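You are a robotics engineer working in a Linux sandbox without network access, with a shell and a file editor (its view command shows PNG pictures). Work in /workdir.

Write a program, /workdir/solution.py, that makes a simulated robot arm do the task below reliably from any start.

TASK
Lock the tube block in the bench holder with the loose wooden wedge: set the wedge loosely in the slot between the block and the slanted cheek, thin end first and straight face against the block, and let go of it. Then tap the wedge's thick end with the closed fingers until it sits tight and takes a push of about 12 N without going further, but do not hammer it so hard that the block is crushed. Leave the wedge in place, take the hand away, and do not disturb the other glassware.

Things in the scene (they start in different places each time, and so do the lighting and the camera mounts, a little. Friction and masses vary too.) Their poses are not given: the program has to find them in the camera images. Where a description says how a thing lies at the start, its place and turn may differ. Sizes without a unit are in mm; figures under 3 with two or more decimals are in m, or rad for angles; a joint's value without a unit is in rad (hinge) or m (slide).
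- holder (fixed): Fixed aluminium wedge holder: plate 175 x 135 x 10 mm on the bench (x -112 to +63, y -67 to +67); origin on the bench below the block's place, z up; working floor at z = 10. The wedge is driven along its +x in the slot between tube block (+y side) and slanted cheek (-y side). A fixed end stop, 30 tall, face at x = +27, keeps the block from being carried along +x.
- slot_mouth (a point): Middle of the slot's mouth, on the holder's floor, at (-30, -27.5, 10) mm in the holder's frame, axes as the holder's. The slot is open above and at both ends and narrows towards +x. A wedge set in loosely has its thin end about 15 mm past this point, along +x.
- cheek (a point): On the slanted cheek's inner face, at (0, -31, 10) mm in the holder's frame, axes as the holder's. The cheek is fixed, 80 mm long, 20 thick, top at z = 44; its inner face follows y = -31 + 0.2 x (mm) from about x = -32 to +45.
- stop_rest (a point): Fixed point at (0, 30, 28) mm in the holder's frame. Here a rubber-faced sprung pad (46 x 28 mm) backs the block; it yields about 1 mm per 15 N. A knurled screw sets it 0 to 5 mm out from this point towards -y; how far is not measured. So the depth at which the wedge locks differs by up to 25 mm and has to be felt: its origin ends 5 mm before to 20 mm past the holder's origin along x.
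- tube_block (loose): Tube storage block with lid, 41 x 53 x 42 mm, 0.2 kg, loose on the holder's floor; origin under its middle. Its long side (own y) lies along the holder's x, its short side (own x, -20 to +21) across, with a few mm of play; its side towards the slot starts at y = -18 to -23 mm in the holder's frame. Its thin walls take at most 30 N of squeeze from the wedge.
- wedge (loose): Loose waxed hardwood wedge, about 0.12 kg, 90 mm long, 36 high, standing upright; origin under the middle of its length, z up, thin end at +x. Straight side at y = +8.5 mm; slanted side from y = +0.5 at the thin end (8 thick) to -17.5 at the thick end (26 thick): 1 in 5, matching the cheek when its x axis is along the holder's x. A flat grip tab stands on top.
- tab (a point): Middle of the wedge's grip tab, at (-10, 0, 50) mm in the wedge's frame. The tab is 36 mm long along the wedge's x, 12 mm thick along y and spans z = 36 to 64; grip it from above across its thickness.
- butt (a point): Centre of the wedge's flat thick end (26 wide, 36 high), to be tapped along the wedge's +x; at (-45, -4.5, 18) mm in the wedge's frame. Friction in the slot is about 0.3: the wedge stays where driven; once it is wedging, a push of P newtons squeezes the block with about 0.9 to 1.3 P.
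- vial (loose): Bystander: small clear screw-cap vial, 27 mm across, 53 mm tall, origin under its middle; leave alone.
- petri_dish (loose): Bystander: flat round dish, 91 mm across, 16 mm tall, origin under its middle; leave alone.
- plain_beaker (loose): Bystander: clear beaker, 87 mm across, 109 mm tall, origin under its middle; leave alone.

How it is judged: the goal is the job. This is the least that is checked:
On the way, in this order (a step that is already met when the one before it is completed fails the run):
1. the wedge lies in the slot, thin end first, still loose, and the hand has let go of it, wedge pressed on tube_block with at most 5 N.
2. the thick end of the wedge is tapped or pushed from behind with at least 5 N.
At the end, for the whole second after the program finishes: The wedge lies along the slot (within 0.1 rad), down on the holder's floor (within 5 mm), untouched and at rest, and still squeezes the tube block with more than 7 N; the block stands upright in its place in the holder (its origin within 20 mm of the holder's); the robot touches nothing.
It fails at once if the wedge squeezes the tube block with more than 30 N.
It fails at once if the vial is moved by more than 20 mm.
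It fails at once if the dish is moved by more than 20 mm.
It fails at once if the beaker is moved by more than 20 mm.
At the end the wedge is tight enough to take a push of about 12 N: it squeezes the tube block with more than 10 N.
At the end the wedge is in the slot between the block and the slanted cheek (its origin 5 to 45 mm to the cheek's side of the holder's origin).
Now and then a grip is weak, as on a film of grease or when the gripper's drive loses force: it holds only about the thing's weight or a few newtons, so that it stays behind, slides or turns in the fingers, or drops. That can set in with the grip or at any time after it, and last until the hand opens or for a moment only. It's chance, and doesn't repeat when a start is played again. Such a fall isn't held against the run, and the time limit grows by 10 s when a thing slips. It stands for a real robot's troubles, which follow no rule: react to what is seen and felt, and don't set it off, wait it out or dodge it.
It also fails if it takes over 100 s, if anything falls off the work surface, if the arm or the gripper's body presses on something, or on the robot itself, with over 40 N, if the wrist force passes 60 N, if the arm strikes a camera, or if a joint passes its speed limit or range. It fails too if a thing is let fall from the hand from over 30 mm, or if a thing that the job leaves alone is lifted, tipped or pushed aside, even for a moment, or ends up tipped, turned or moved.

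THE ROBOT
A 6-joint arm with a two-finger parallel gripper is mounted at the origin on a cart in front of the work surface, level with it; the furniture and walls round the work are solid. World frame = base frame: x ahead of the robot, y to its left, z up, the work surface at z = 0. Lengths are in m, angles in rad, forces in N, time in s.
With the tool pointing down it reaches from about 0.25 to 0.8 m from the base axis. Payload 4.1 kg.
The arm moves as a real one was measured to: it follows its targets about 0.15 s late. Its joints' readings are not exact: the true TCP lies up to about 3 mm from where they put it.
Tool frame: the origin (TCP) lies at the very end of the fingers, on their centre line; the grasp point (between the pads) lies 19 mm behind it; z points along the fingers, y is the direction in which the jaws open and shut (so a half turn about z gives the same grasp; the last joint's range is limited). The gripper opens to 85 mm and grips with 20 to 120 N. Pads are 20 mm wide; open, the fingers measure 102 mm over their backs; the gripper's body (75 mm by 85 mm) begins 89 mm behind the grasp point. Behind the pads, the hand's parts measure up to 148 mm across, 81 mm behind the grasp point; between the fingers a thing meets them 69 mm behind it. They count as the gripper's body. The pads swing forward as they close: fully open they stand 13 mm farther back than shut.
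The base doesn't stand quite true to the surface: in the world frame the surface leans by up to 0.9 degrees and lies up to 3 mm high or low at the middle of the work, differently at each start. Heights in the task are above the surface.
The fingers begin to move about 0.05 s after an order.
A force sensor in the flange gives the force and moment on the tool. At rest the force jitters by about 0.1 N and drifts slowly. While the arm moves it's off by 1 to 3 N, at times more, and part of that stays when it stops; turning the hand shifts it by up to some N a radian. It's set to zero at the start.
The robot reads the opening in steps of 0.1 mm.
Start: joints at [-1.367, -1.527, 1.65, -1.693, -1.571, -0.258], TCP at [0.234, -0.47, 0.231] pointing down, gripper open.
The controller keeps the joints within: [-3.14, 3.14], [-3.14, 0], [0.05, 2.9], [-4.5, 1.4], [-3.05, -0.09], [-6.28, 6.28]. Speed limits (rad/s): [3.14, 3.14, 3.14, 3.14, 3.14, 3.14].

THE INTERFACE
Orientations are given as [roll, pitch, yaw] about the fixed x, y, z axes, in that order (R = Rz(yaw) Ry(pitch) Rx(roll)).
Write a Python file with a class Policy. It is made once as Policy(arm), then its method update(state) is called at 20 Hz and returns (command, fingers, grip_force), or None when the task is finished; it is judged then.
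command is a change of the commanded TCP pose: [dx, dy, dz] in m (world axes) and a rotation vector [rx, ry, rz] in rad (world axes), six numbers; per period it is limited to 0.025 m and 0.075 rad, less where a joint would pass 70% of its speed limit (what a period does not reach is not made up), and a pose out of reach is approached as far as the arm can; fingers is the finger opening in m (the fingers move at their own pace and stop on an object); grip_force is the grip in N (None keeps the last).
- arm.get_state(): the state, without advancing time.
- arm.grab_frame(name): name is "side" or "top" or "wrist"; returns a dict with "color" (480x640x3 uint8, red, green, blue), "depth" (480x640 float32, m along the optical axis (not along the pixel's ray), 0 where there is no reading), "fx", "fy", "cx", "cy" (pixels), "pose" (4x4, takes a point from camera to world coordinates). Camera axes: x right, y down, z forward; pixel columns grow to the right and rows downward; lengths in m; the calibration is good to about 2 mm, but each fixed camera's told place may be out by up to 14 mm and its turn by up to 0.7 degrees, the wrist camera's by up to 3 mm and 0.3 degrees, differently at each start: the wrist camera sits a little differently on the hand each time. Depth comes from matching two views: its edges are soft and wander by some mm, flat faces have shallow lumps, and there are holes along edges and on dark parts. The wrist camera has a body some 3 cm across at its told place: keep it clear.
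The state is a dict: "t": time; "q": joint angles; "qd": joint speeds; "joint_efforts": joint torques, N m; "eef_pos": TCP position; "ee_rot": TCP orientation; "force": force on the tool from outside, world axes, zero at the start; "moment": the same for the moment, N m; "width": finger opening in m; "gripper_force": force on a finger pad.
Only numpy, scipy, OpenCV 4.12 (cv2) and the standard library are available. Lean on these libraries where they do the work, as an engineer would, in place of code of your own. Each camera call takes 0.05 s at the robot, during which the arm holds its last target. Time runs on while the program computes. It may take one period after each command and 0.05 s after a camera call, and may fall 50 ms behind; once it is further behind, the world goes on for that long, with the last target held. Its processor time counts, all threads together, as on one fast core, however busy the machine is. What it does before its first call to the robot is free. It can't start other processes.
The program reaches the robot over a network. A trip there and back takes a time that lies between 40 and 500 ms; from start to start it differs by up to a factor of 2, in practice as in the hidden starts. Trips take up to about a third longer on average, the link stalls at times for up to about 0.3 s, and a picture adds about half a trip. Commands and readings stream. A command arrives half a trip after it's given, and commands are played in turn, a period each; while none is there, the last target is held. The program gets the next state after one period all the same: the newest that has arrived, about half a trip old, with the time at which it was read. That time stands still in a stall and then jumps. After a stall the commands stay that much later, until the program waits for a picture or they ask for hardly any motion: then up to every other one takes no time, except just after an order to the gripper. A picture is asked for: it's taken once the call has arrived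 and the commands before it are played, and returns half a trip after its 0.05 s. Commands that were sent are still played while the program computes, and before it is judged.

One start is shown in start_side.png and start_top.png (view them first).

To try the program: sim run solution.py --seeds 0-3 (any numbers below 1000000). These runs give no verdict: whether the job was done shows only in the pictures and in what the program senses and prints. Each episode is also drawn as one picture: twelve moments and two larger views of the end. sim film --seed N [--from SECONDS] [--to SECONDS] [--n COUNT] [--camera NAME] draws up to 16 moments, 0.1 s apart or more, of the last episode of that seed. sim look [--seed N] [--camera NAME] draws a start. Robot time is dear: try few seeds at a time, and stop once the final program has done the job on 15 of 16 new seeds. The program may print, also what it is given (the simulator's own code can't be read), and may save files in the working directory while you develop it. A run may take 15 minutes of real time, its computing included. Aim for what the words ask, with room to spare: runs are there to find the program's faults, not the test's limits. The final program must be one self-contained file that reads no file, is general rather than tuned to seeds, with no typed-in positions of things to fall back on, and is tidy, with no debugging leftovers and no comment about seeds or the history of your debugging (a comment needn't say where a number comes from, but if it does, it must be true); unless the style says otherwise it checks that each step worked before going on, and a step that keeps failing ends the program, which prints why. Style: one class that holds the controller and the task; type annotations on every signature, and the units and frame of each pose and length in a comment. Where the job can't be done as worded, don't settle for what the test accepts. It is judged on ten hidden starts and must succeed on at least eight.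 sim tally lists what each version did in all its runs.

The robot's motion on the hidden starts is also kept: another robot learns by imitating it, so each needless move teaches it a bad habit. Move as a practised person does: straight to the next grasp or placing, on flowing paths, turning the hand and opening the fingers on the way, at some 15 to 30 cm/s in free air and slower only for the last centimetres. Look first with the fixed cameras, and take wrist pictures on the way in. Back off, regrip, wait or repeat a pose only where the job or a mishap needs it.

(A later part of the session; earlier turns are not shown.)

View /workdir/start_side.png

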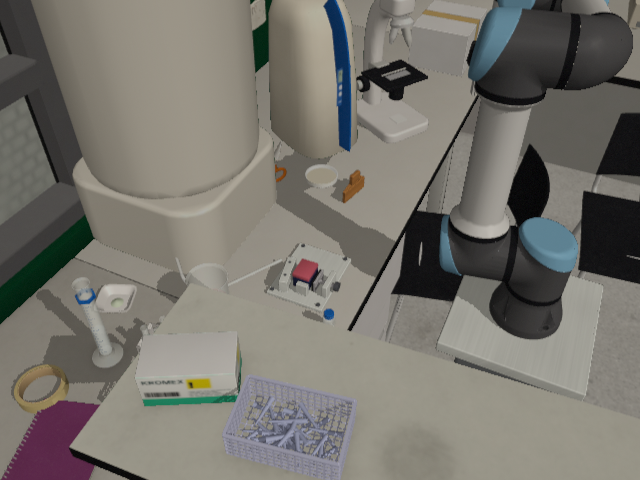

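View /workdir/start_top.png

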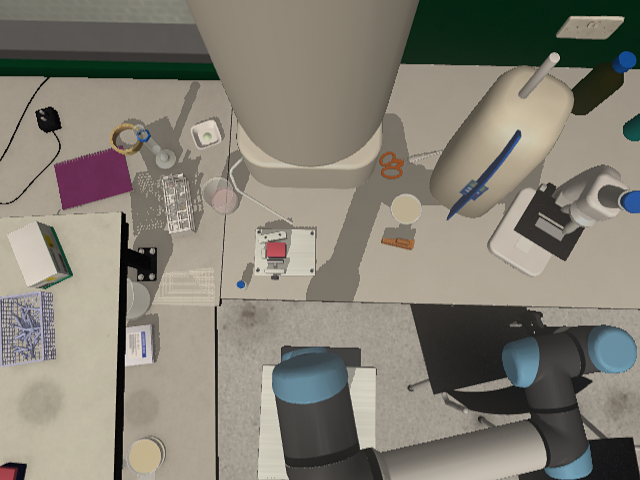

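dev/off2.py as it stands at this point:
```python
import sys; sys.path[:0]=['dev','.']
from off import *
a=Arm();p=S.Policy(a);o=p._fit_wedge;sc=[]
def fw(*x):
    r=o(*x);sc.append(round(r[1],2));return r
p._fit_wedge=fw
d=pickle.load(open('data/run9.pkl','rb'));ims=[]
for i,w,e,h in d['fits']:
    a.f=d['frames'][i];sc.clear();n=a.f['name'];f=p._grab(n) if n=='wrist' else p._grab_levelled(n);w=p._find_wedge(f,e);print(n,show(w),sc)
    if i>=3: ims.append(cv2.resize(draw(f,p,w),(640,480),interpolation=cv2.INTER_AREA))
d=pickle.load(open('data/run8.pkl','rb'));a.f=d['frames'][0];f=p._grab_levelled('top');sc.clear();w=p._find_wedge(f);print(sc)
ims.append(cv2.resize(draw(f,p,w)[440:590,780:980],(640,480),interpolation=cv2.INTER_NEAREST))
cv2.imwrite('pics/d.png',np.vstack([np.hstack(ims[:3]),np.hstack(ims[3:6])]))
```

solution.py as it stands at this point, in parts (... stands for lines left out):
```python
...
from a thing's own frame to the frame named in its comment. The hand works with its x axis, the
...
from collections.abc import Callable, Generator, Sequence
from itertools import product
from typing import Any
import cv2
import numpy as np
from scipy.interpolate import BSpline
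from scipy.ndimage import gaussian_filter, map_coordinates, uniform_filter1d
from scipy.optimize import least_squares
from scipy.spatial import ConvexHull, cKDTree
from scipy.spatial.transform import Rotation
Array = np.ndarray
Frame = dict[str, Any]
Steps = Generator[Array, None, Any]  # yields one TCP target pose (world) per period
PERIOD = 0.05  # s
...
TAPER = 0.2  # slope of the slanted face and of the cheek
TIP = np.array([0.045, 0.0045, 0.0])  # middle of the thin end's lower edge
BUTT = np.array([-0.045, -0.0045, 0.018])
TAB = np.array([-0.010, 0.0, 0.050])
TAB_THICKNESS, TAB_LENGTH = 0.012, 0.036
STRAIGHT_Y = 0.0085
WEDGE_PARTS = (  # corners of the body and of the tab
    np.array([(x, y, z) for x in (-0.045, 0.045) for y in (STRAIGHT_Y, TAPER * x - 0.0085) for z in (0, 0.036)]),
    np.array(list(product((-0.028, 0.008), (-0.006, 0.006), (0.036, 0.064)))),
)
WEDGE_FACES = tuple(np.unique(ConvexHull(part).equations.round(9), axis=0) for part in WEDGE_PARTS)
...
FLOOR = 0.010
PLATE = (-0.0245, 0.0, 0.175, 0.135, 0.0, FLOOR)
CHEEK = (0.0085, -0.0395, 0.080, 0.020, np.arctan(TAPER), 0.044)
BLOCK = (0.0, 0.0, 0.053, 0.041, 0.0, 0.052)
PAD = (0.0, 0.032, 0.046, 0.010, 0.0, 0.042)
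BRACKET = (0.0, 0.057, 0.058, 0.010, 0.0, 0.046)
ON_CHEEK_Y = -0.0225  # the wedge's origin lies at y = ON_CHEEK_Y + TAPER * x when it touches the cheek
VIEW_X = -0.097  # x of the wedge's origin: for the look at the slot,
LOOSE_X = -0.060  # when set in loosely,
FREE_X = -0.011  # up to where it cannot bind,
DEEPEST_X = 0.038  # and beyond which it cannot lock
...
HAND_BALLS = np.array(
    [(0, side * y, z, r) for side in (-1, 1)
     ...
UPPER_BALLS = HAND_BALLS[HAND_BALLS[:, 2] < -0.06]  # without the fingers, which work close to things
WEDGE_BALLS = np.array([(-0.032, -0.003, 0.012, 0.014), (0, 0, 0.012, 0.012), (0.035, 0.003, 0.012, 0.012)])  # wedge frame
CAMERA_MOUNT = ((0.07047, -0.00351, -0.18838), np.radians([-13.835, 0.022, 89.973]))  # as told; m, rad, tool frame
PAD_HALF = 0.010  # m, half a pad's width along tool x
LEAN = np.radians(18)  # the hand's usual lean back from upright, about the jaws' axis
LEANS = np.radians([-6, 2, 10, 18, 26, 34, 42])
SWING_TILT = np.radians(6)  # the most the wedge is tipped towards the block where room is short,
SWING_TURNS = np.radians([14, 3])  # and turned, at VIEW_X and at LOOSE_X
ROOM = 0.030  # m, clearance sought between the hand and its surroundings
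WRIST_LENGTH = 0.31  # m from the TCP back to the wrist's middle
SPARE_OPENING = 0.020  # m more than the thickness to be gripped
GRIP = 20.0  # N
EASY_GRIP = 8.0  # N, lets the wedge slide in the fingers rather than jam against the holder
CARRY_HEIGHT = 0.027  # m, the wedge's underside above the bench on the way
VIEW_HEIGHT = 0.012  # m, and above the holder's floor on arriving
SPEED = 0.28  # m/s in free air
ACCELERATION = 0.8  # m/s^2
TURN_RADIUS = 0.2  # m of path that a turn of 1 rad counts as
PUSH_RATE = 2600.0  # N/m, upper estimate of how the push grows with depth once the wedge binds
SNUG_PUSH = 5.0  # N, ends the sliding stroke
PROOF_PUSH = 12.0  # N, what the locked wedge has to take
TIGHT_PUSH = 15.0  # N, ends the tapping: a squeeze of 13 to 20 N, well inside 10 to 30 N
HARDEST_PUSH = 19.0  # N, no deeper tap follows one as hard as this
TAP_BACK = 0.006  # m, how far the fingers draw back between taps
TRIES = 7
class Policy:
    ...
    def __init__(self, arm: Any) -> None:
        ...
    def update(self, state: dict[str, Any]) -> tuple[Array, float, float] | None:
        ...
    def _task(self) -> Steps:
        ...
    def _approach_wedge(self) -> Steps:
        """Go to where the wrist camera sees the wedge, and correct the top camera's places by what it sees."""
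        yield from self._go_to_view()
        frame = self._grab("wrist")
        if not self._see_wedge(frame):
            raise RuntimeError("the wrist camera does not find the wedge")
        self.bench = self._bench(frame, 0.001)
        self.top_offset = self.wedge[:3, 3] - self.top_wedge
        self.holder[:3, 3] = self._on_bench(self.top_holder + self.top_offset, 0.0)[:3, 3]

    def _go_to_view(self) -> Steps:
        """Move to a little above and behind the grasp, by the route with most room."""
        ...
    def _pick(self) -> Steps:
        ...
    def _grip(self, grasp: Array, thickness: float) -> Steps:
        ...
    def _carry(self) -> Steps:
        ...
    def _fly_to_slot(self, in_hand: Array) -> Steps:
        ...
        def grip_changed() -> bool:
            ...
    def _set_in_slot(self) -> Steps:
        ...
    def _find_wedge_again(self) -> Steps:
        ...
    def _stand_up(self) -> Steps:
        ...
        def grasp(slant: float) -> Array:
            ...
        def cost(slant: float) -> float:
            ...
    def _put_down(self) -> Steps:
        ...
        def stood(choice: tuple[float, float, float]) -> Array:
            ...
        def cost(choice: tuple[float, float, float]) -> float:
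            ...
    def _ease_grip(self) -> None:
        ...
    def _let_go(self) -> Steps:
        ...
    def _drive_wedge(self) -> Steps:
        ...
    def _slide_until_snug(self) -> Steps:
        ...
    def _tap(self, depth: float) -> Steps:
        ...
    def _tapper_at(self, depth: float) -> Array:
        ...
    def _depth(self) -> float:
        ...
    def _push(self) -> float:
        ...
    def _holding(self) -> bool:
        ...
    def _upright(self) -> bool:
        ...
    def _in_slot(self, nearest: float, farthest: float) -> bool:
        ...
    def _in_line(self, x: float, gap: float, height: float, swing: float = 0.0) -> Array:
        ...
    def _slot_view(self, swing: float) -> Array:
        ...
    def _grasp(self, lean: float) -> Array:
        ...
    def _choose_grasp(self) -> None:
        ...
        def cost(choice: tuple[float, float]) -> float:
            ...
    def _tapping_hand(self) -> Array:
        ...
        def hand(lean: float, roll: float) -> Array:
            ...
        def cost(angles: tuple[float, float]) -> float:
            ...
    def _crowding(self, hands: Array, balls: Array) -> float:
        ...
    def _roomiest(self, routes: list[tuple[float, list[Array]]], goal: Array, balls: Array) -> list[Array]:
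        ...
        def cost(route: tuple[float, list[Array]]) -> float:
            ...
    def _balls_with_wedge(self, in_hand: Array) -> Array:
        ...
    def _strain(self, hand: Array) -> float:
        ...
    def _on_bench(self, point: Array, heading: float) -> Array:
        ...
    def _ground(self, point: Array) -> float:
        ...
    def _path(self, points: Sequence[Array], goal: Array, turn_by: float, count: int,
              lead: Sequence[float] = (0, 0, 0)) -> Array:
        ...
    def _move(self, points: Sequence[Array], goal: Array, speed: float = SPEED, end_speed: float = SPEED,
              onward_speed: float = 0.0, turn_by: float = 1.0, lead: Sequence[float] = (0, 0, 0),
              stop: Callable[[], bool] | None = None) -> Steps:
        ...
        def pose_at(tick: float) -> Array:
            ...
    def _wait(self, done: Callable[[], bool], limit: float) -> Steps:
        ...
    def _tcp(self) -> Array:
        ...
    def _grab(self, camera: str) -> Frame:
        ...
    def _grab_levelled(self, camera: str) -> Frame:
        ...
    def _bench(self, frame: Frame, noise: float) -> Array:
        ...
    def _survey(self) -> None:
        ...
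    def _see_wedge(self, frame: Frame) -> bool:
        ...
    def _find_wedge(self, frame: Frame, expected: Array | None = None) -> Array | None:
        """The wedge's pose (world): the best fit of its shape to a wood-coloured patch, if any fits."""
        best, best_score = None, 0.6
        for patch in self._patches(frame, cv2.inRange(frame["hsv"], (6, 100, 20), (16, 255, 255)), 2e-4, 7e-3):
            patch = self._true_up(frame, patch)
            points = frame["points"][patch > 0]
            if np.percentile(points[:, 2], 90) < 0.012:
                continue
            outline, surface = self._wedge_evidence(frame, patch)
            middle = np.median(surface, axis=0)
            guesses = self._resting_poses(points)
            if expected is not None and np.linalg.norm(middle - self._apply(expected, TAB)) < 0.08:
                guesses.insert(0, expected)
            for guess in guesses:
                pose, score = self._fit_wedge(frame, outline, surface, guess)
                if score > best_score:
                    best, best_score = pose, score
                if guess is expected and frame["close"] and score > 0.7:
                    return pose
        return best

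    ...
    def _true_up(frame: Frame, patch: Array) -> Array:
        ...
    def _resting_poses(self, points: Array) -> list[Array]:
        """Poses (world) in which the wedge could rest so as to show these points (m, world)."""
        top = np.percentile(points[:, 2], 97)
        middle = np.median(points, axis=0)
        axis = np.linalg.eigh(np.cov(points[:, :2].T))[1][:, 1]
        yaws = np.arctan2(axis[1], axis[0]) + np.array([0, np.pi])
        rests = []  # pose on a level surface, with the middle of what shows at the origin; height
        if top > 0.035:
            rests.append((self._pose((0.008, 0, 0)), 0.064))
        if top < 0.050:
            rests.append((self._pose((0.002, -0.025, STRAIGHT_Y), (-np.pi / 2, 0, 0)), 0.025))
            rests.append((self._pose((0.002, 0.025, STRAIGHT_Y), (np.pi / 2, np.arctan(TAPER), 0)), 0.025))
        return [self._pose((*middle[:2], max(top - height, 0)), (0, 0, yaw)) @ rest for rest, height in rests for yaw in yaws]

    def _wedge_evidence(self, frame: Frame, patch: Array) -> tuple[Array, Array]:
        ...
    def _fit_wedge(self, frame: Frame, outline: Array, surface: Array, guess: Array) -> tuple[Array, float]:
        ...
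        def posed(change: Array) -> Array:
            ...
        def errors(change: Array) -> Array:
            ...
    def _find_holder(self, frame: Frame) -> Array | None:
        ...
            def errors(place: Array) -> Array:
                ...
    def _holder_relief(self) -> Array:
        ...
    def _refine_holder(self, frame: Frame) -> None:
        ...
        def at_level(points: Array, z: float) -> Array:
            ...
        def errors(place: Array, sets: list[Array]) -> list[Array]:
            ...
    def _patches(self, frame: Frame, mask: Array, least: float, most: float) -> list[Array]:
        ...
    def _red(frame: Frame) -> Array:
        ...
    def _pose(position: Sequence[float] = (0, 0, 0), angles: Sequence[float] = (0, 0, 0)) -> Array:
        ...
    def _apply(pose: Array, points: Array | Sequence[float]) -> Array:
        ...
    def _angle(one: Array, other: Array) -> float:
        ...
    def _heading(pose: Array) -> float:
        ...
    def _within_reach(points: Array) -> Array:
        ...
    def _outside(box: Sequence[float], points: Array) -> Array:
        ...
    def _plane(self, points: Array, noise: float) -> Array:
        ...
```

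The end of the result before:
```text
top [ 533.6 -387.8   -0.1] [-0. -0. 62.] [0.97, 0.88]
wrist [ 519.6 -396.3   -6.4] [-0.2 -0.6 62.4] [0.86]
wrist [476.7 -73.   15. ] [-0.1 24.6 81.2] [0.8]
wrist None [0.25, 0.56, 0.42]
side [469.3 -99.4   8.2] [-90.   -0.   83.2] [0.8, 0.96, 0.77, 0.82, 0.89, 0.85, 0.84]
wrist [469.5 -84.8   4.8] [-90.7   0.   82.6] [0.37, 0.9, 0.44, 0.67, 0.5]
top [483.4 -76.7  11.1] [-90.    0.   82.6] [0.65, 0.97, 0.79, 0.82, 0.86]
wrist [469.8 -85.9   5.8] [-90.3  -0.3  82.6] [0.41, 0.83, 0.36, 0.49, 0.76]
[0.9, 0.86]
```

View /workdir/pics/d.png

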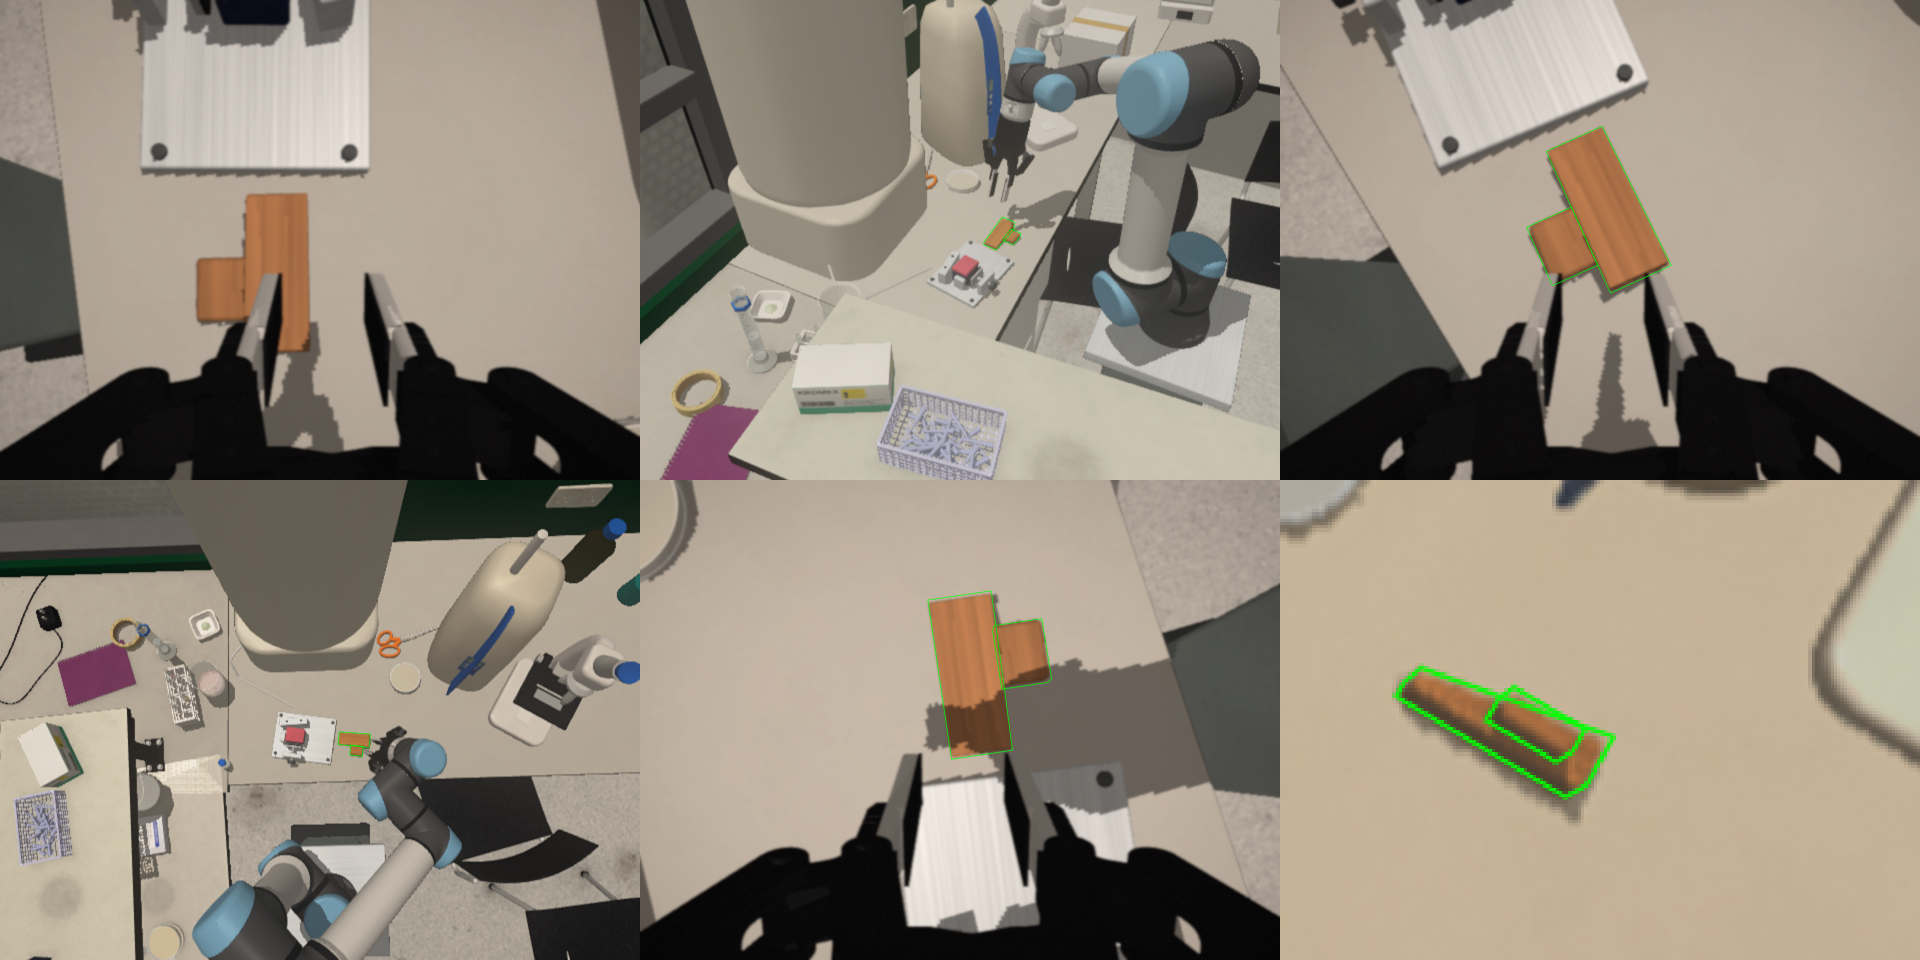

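```bash
cd /workdir; python3 - <<'E'
exec(open('dev/ed.py').read())
rep('''            points = frame["points"][patch > 0]
            if np.percentile(points[:, 2], 90) < 0.012:
                continue
            outline, surface = self._wedge_evidence(frame, patch)
''','''            outline, surface = self._wedge_evidence(frame, patch)
            if len(outline) < 20 or np.percentile(surface[:, 2], 90) < 0.010:
                continue
''')
rep("self._resting_poses(points)","self._resting_poses(surface)")
rep("top = np.percentile(points[:, 2], 97)","top = np.percentile(points[:, 2], 93)")
rep("if top > 0.035:","if top > 0.032:")
rep('''0.0)[:3, 3]

''','''0.0)[:3, 3]
        self._choose_grasp()

''')
save()
E
python3 dev/off2.py
cat > dev/f_top.py <<'E'
Rec=Policy
class Policy(Rec):
    done=False
    def _carry(s):
        if s.done: return (yield from super()._carry())
        s.done=True
        ih=np.linalg.inv(s.target)@s.wedge
        sg=SIGN
        w=s.wedge@s._pose((0,0,.009))@s._pose(angles=(sg*.6,0,0));h=w@np.linalg.inv(ih)
        yield from s._move([s.target[:3,3]+(0,0,.008)],s.target)
        yield from s._move([h[:3,3]],h,speed=.1)
        s.opening=.06;yield from s._wait(lambda:False,.5)
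        yield from s._move([h[:3,3]+(0,0,.05)],h,speed=.1)
        print('-- toppled');return False
E
sed 's/SIGN/-1/' dev/f_top.py > dev/f1.py; python3 dev/mk.py dev/f1.py; sim run dev/run.py --seeds 101 | cut -c1-190
sed 's/SIGN/1/' dev/f_top.py > dev/f1.py; python3 dev/mk.py dev/f1.py; sim run dev/run.py --seeds 104 | cut -c1-190
```

```text
top [ 533.6 -387.8   -0.1] [-0. -0. 62.] [0.97, 0.88]
wrist [ 519.6 -396.3   -6.4] [-0.2 -0.6 62.4] [0.86]
wrist [476.7 -73.   15. ] [-0.1 24.6 81.2] [0.8]
wrist [469.4 -84.9   4.7] [-90.2  -0.3  82.4] [0.25, 0.86, 0.28, 0.46, 0.59]
side [469.3 -99.4   8.2] [-90.   -0.   83.2] [0.8, 0.96, 0.77, 0.82, 0.89, 0.73, 0.85, 0.86, 0.76]
wrist [469.5 -84.8   4.8] [-90.7   0.   82.6] [0.37, 0.9, 0.44, 0.67, 0.53]
top [483.5 -76.7  10.4] [-90.    0.   82.7] [0.65, 0.97, 0.75, 0.82, 0.86, 0.84, 0.85, 0.78, 0.84]
wrist [469.8 -85.9   5.8] [-90.3  -0.3  82.6] [0.41, 0.83, 0.36, 0.49, 0.76]
[0.9, 0.86]
seed 101: ran (33.14 s, 0.38 s of it while the program computed)
  peaks (forces smoothed over 0.04 s; joint_speed as a share of its limit): {'wrist_N': 16.54, 'joint_speed': 0.44}
  printed:
    0.25 wedge [ 512.2 -188.3   -0.1] [-0.  -0.  82.9] in holder [ 512.2 -188.3   -0.1] [-0.  -0.  82.9] [0.97, 0.85] 0.04s
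     lean 18.0 swing 0.0
    2.88 wedge [ 509.8 -186.7    0.2] [-0.1  0.1 83.8] in holder [-306.6  -31.     0.2] [-0.1  0.1 -4. ] [0.87] 0.03s
     lean 18.0 swing 0.0
    -- toppled
     lean 18.0 swing 0.0
    8.76 wedge [ 498.4 -187.2    9.2] [-91.7   0.6  82.8] in holder [-309.1  -21.9   13.3] [-91.7   0.6  -5. ] [0.35, 0.86, 0.42, 0.48, 0.74, 0.56, 0.58, 0.52, 0.55] 0.24s
     lean 18.0 swing 0.0
    The wedge has fallen over; standing it up.
     lean 18.0 swing 0.0
    18.78 wedge [ 417.6 -183.1   -1.3] [-2.1  0.1 82.7] in holder [-308.1   59.     2.8] [-2.1  0.1 -5.1] [0.88] 0.02s
     lean 18.0 swing 0.0
    21.62 wedge [518.7  14.4  18.4] [-0.1  0.3 87.2] in holder [-106.8  -34.5   22.5] [-0.1  0.3 -0.6] [0.79] 0.02s
     holder [486.2 120.   -2.2] [-1.   0.6 88.2] corr [-2.6  2.   1.9] [-1.   0.6  0.4] block -20.3 jaw 0.1
     taphand [-54.5 -26.9  26.9] [180. -18.   0.]
    23.71 wedge [515.7  59.2   8.5] [-1.1  0.2 89. ] in holder [-59.9 -31.6   9.5] [-0.1 -0.5  0.7] [0.82] 0.02s
    tap 0.0144 0.0125 10.9
    tap 0.0162 0.0140 13.8
    tap 0.0171 0.0147 15.2
    proof 0.0171 0.0147 14.6
    31.70 wedge [507.1 130.8   7.7] [-1.1  0.1 87.9] in holder [ 11.4 -20.7   9.6] [-0.1 -0.5 -0.3] [0.85] 0.02s
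    Locked: the wedge took 14.6 N without going further.
    saved 14 t 31.3583
seed 101 drawn, picture: /workdir/pics/film_21_101.png
1 run
seed 104: stopped at 5.74 s: the arm or the gripper's body pressed on something with over 40 N (arm wrist2 on titrator_c0) (5.74 s, 0.08 s of it while the program computed)
  peaks (forces smoothed over 0.04 s; joint_speed as a share of its limit): {'wrist_N': 12.42, 'joint_speed': 0.36}
  printed:
    0.24 wedge [ 466.2 -180.4   -0.2] [-0.   0.  74.4] in holder [ 466.2 -180.4   -0.2] [-0.   0.  74.4] [0.96, 0.85] 0.04s
     lean 18.0 swing 0.0
    2.77 wedge [ 477.9 -188.2   -1.4] [-0.2 -0.1 74.4] in holder [-331.5  -81.3   -1.4] [-0.2 -0.1 -2.5] [0.88] 0.03s
     lean 18.0 swing 0.0
seed 104 drawn, picture: /workdir/pics/film_22_104.png
1 run
```

```bash
cd /workdir; cat > dev/f_top.py <<'E'
Rec=Policy
class Policy(Rec):
    done=False
    def _pick(s):
        if s.done: return (yield from super()._pick())
        s.done=True;s.opening=.03
        g=s._pose((0,0,.008))@s.wedge@s._grasp(s.lean);y=s.wedge[:3,1]*SIGN
        yield from s._move([g[:3,3]+(0,0,.03)+y*.035,g[:3,3]+y*.035],g)
        s.opening=0;yield from s._wait(lambda:False,.5)
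        yield from s._move([g[:3,3]-y*.02],g,speed=.06)
        yield from s._move([g[:3,3]-y*.02+(0,0,.03)],g,speed=.1)
        print('-- toppled');return False
E
sed 's/SIGN/1/' dev/f_top.py > dev/f1.py; python3 dev/mk.py dev/f1.py; sim run dev/run.py --seeds 104 | cut -c1-190;  sim run dev/run.py --seeds 106 | cut -c1-190; sim film --seed 101 --from 9 --to 19.5 --n 16 --camera top
```

```text
seed 104: ran (31.17 s, 0.28 s of it while the program computed)
  peaks (forces smoothed over 0.04 s; joint_speed as a share of its limit): {'wrist_N': 15.32, 'joint_speed': 0.55}
  printed:
    0.24 wedge [ 466.2 -180.4   -0.2] [-0.   0.  74.4] in holder [ 466.2 -180.4   -0.2] [-0.   0.  74.4] [0.96, 0.85] 0.04s
     lean 18.0 swing 0.0
    2.80 wedge [ 478.  -188.1   -1.1] [-0.2 -0.8 74.5] in holder [-331.3  -81.3   -1.1] [-0.2 -0.8 -2.4] [0.88] 0.03s
     lean 18.0 swing 0.0
    -- toppled
     lean 18.0 swing 0.0
    7.01 wedge [ 489.4 -190.4    7.4] [89.9 11.4 86.1] in holder [-326.2  -79.7    7.9] [89.9 11.4  9.2] [0.51, 0.47, 0.7, 0.81, 0.46] 0.13s
     lean 18.0 swing 0.0
    The wedge has fallen over; standing it up.
     lean 18.0 swing 0.0
    17.13 wedge [ 502.1 -198.    -1.2] [ -1.3  -1.  131.1] in holder [-330.7  -93.9   -0.7] [-1.3 -1.  54.3] [0.88] 0.02s
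     lean 18.0 swing 0.0
    20.08 wedge [501.   31.1  21.8] [-0.   0.1 78.7] in holder [-107.8  -40.8   22.3] [-0.   0.1  1.8] [0.78] 0.02s
     holder [485.7 144.7   1.1] [ 0.2 -0.3 77.5] corr [-0.6 -0.1  1.6] [ 0.2 -0.3  0.6] block -20.6 jaw -0.6
     taphand [-54.5 -27.6  26.9] [180. -18.   0.]
    22.32 wedge [503.7  79.9  10.1] [ 0.1 -0.8 77.9] in holder [-59.4 -31.5   9.4] [-0.  -0.5  0.4] [0.83] 0.02s
    tap 0.0076 0.0057 13.2
    tap 0.0087 0.0067 14.7
    tap 0.0092 0.0071 15.6
    proof 0.0092 0.0071 13.9
    29.73 wedge [508.4 143.8  10.7] [ 0.1 -0.8 77.2] in holder [  4.  -22.3   9.7] [-0.1 -0.5 -0.3] [0.85] 0.02s
    Locked: the wedge took 13.9 N without going further.
    saved 15 t 29.3833
seed 104 drawn, picture: /workdir/pics/film_23_104.png
1 run
seed 106: stopped at 8.77 s: the arm or the gripper's body pressed on something with over 40 N (arm wrist2 on titrator_c0) (8.77 s, 0.23 s of it while the program computed)
  peaks (forces smoothed over 0.04 s; joint_speed as a share of its limit): {'wrist_N': 6.12, 'joint_speed': 0.49}
  printed:
    0.29 wedge [ 504.5 -341.7   -0.1] [-0.  -0.  44.6] in holder [ 504.5 -341.7   -0.1] [-0.  -0.  44.6] [0.98, 0.86] 0.04s
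     lean 18.0 swing 0.0
    2.67 wedge [ 506.2 -332.    -1.6] [-0.  -1.1 45. ] in holder [-383.1   -2.8   -1.6] [ -0.   -1.1 -41.2] [0.87] 0.03s
     lean 18.0 swing 0.0
    -- toppled
     lean 18.0 swing 0.0
    7.33 wedge [ 514.5 -340.3    7.1] [89.3 10.6 56.2] in holder [-400.6  -10.5    5.8] [ 89.3  10.6 -29.9] [0.52, 0.46, 0.7, 0.8, 0.47] 0.14s
     lean -6.0 swing 0.0
    The wedge has fallen over; standing it up.
seed 106 drawn, picture: /workdir/pics/film_24_106.png
1 run
picture: /workdir/pics/part_1_101.png
```

View /workdir/pics/part_1_101.png

View /workdir/pics/film_24_106.png

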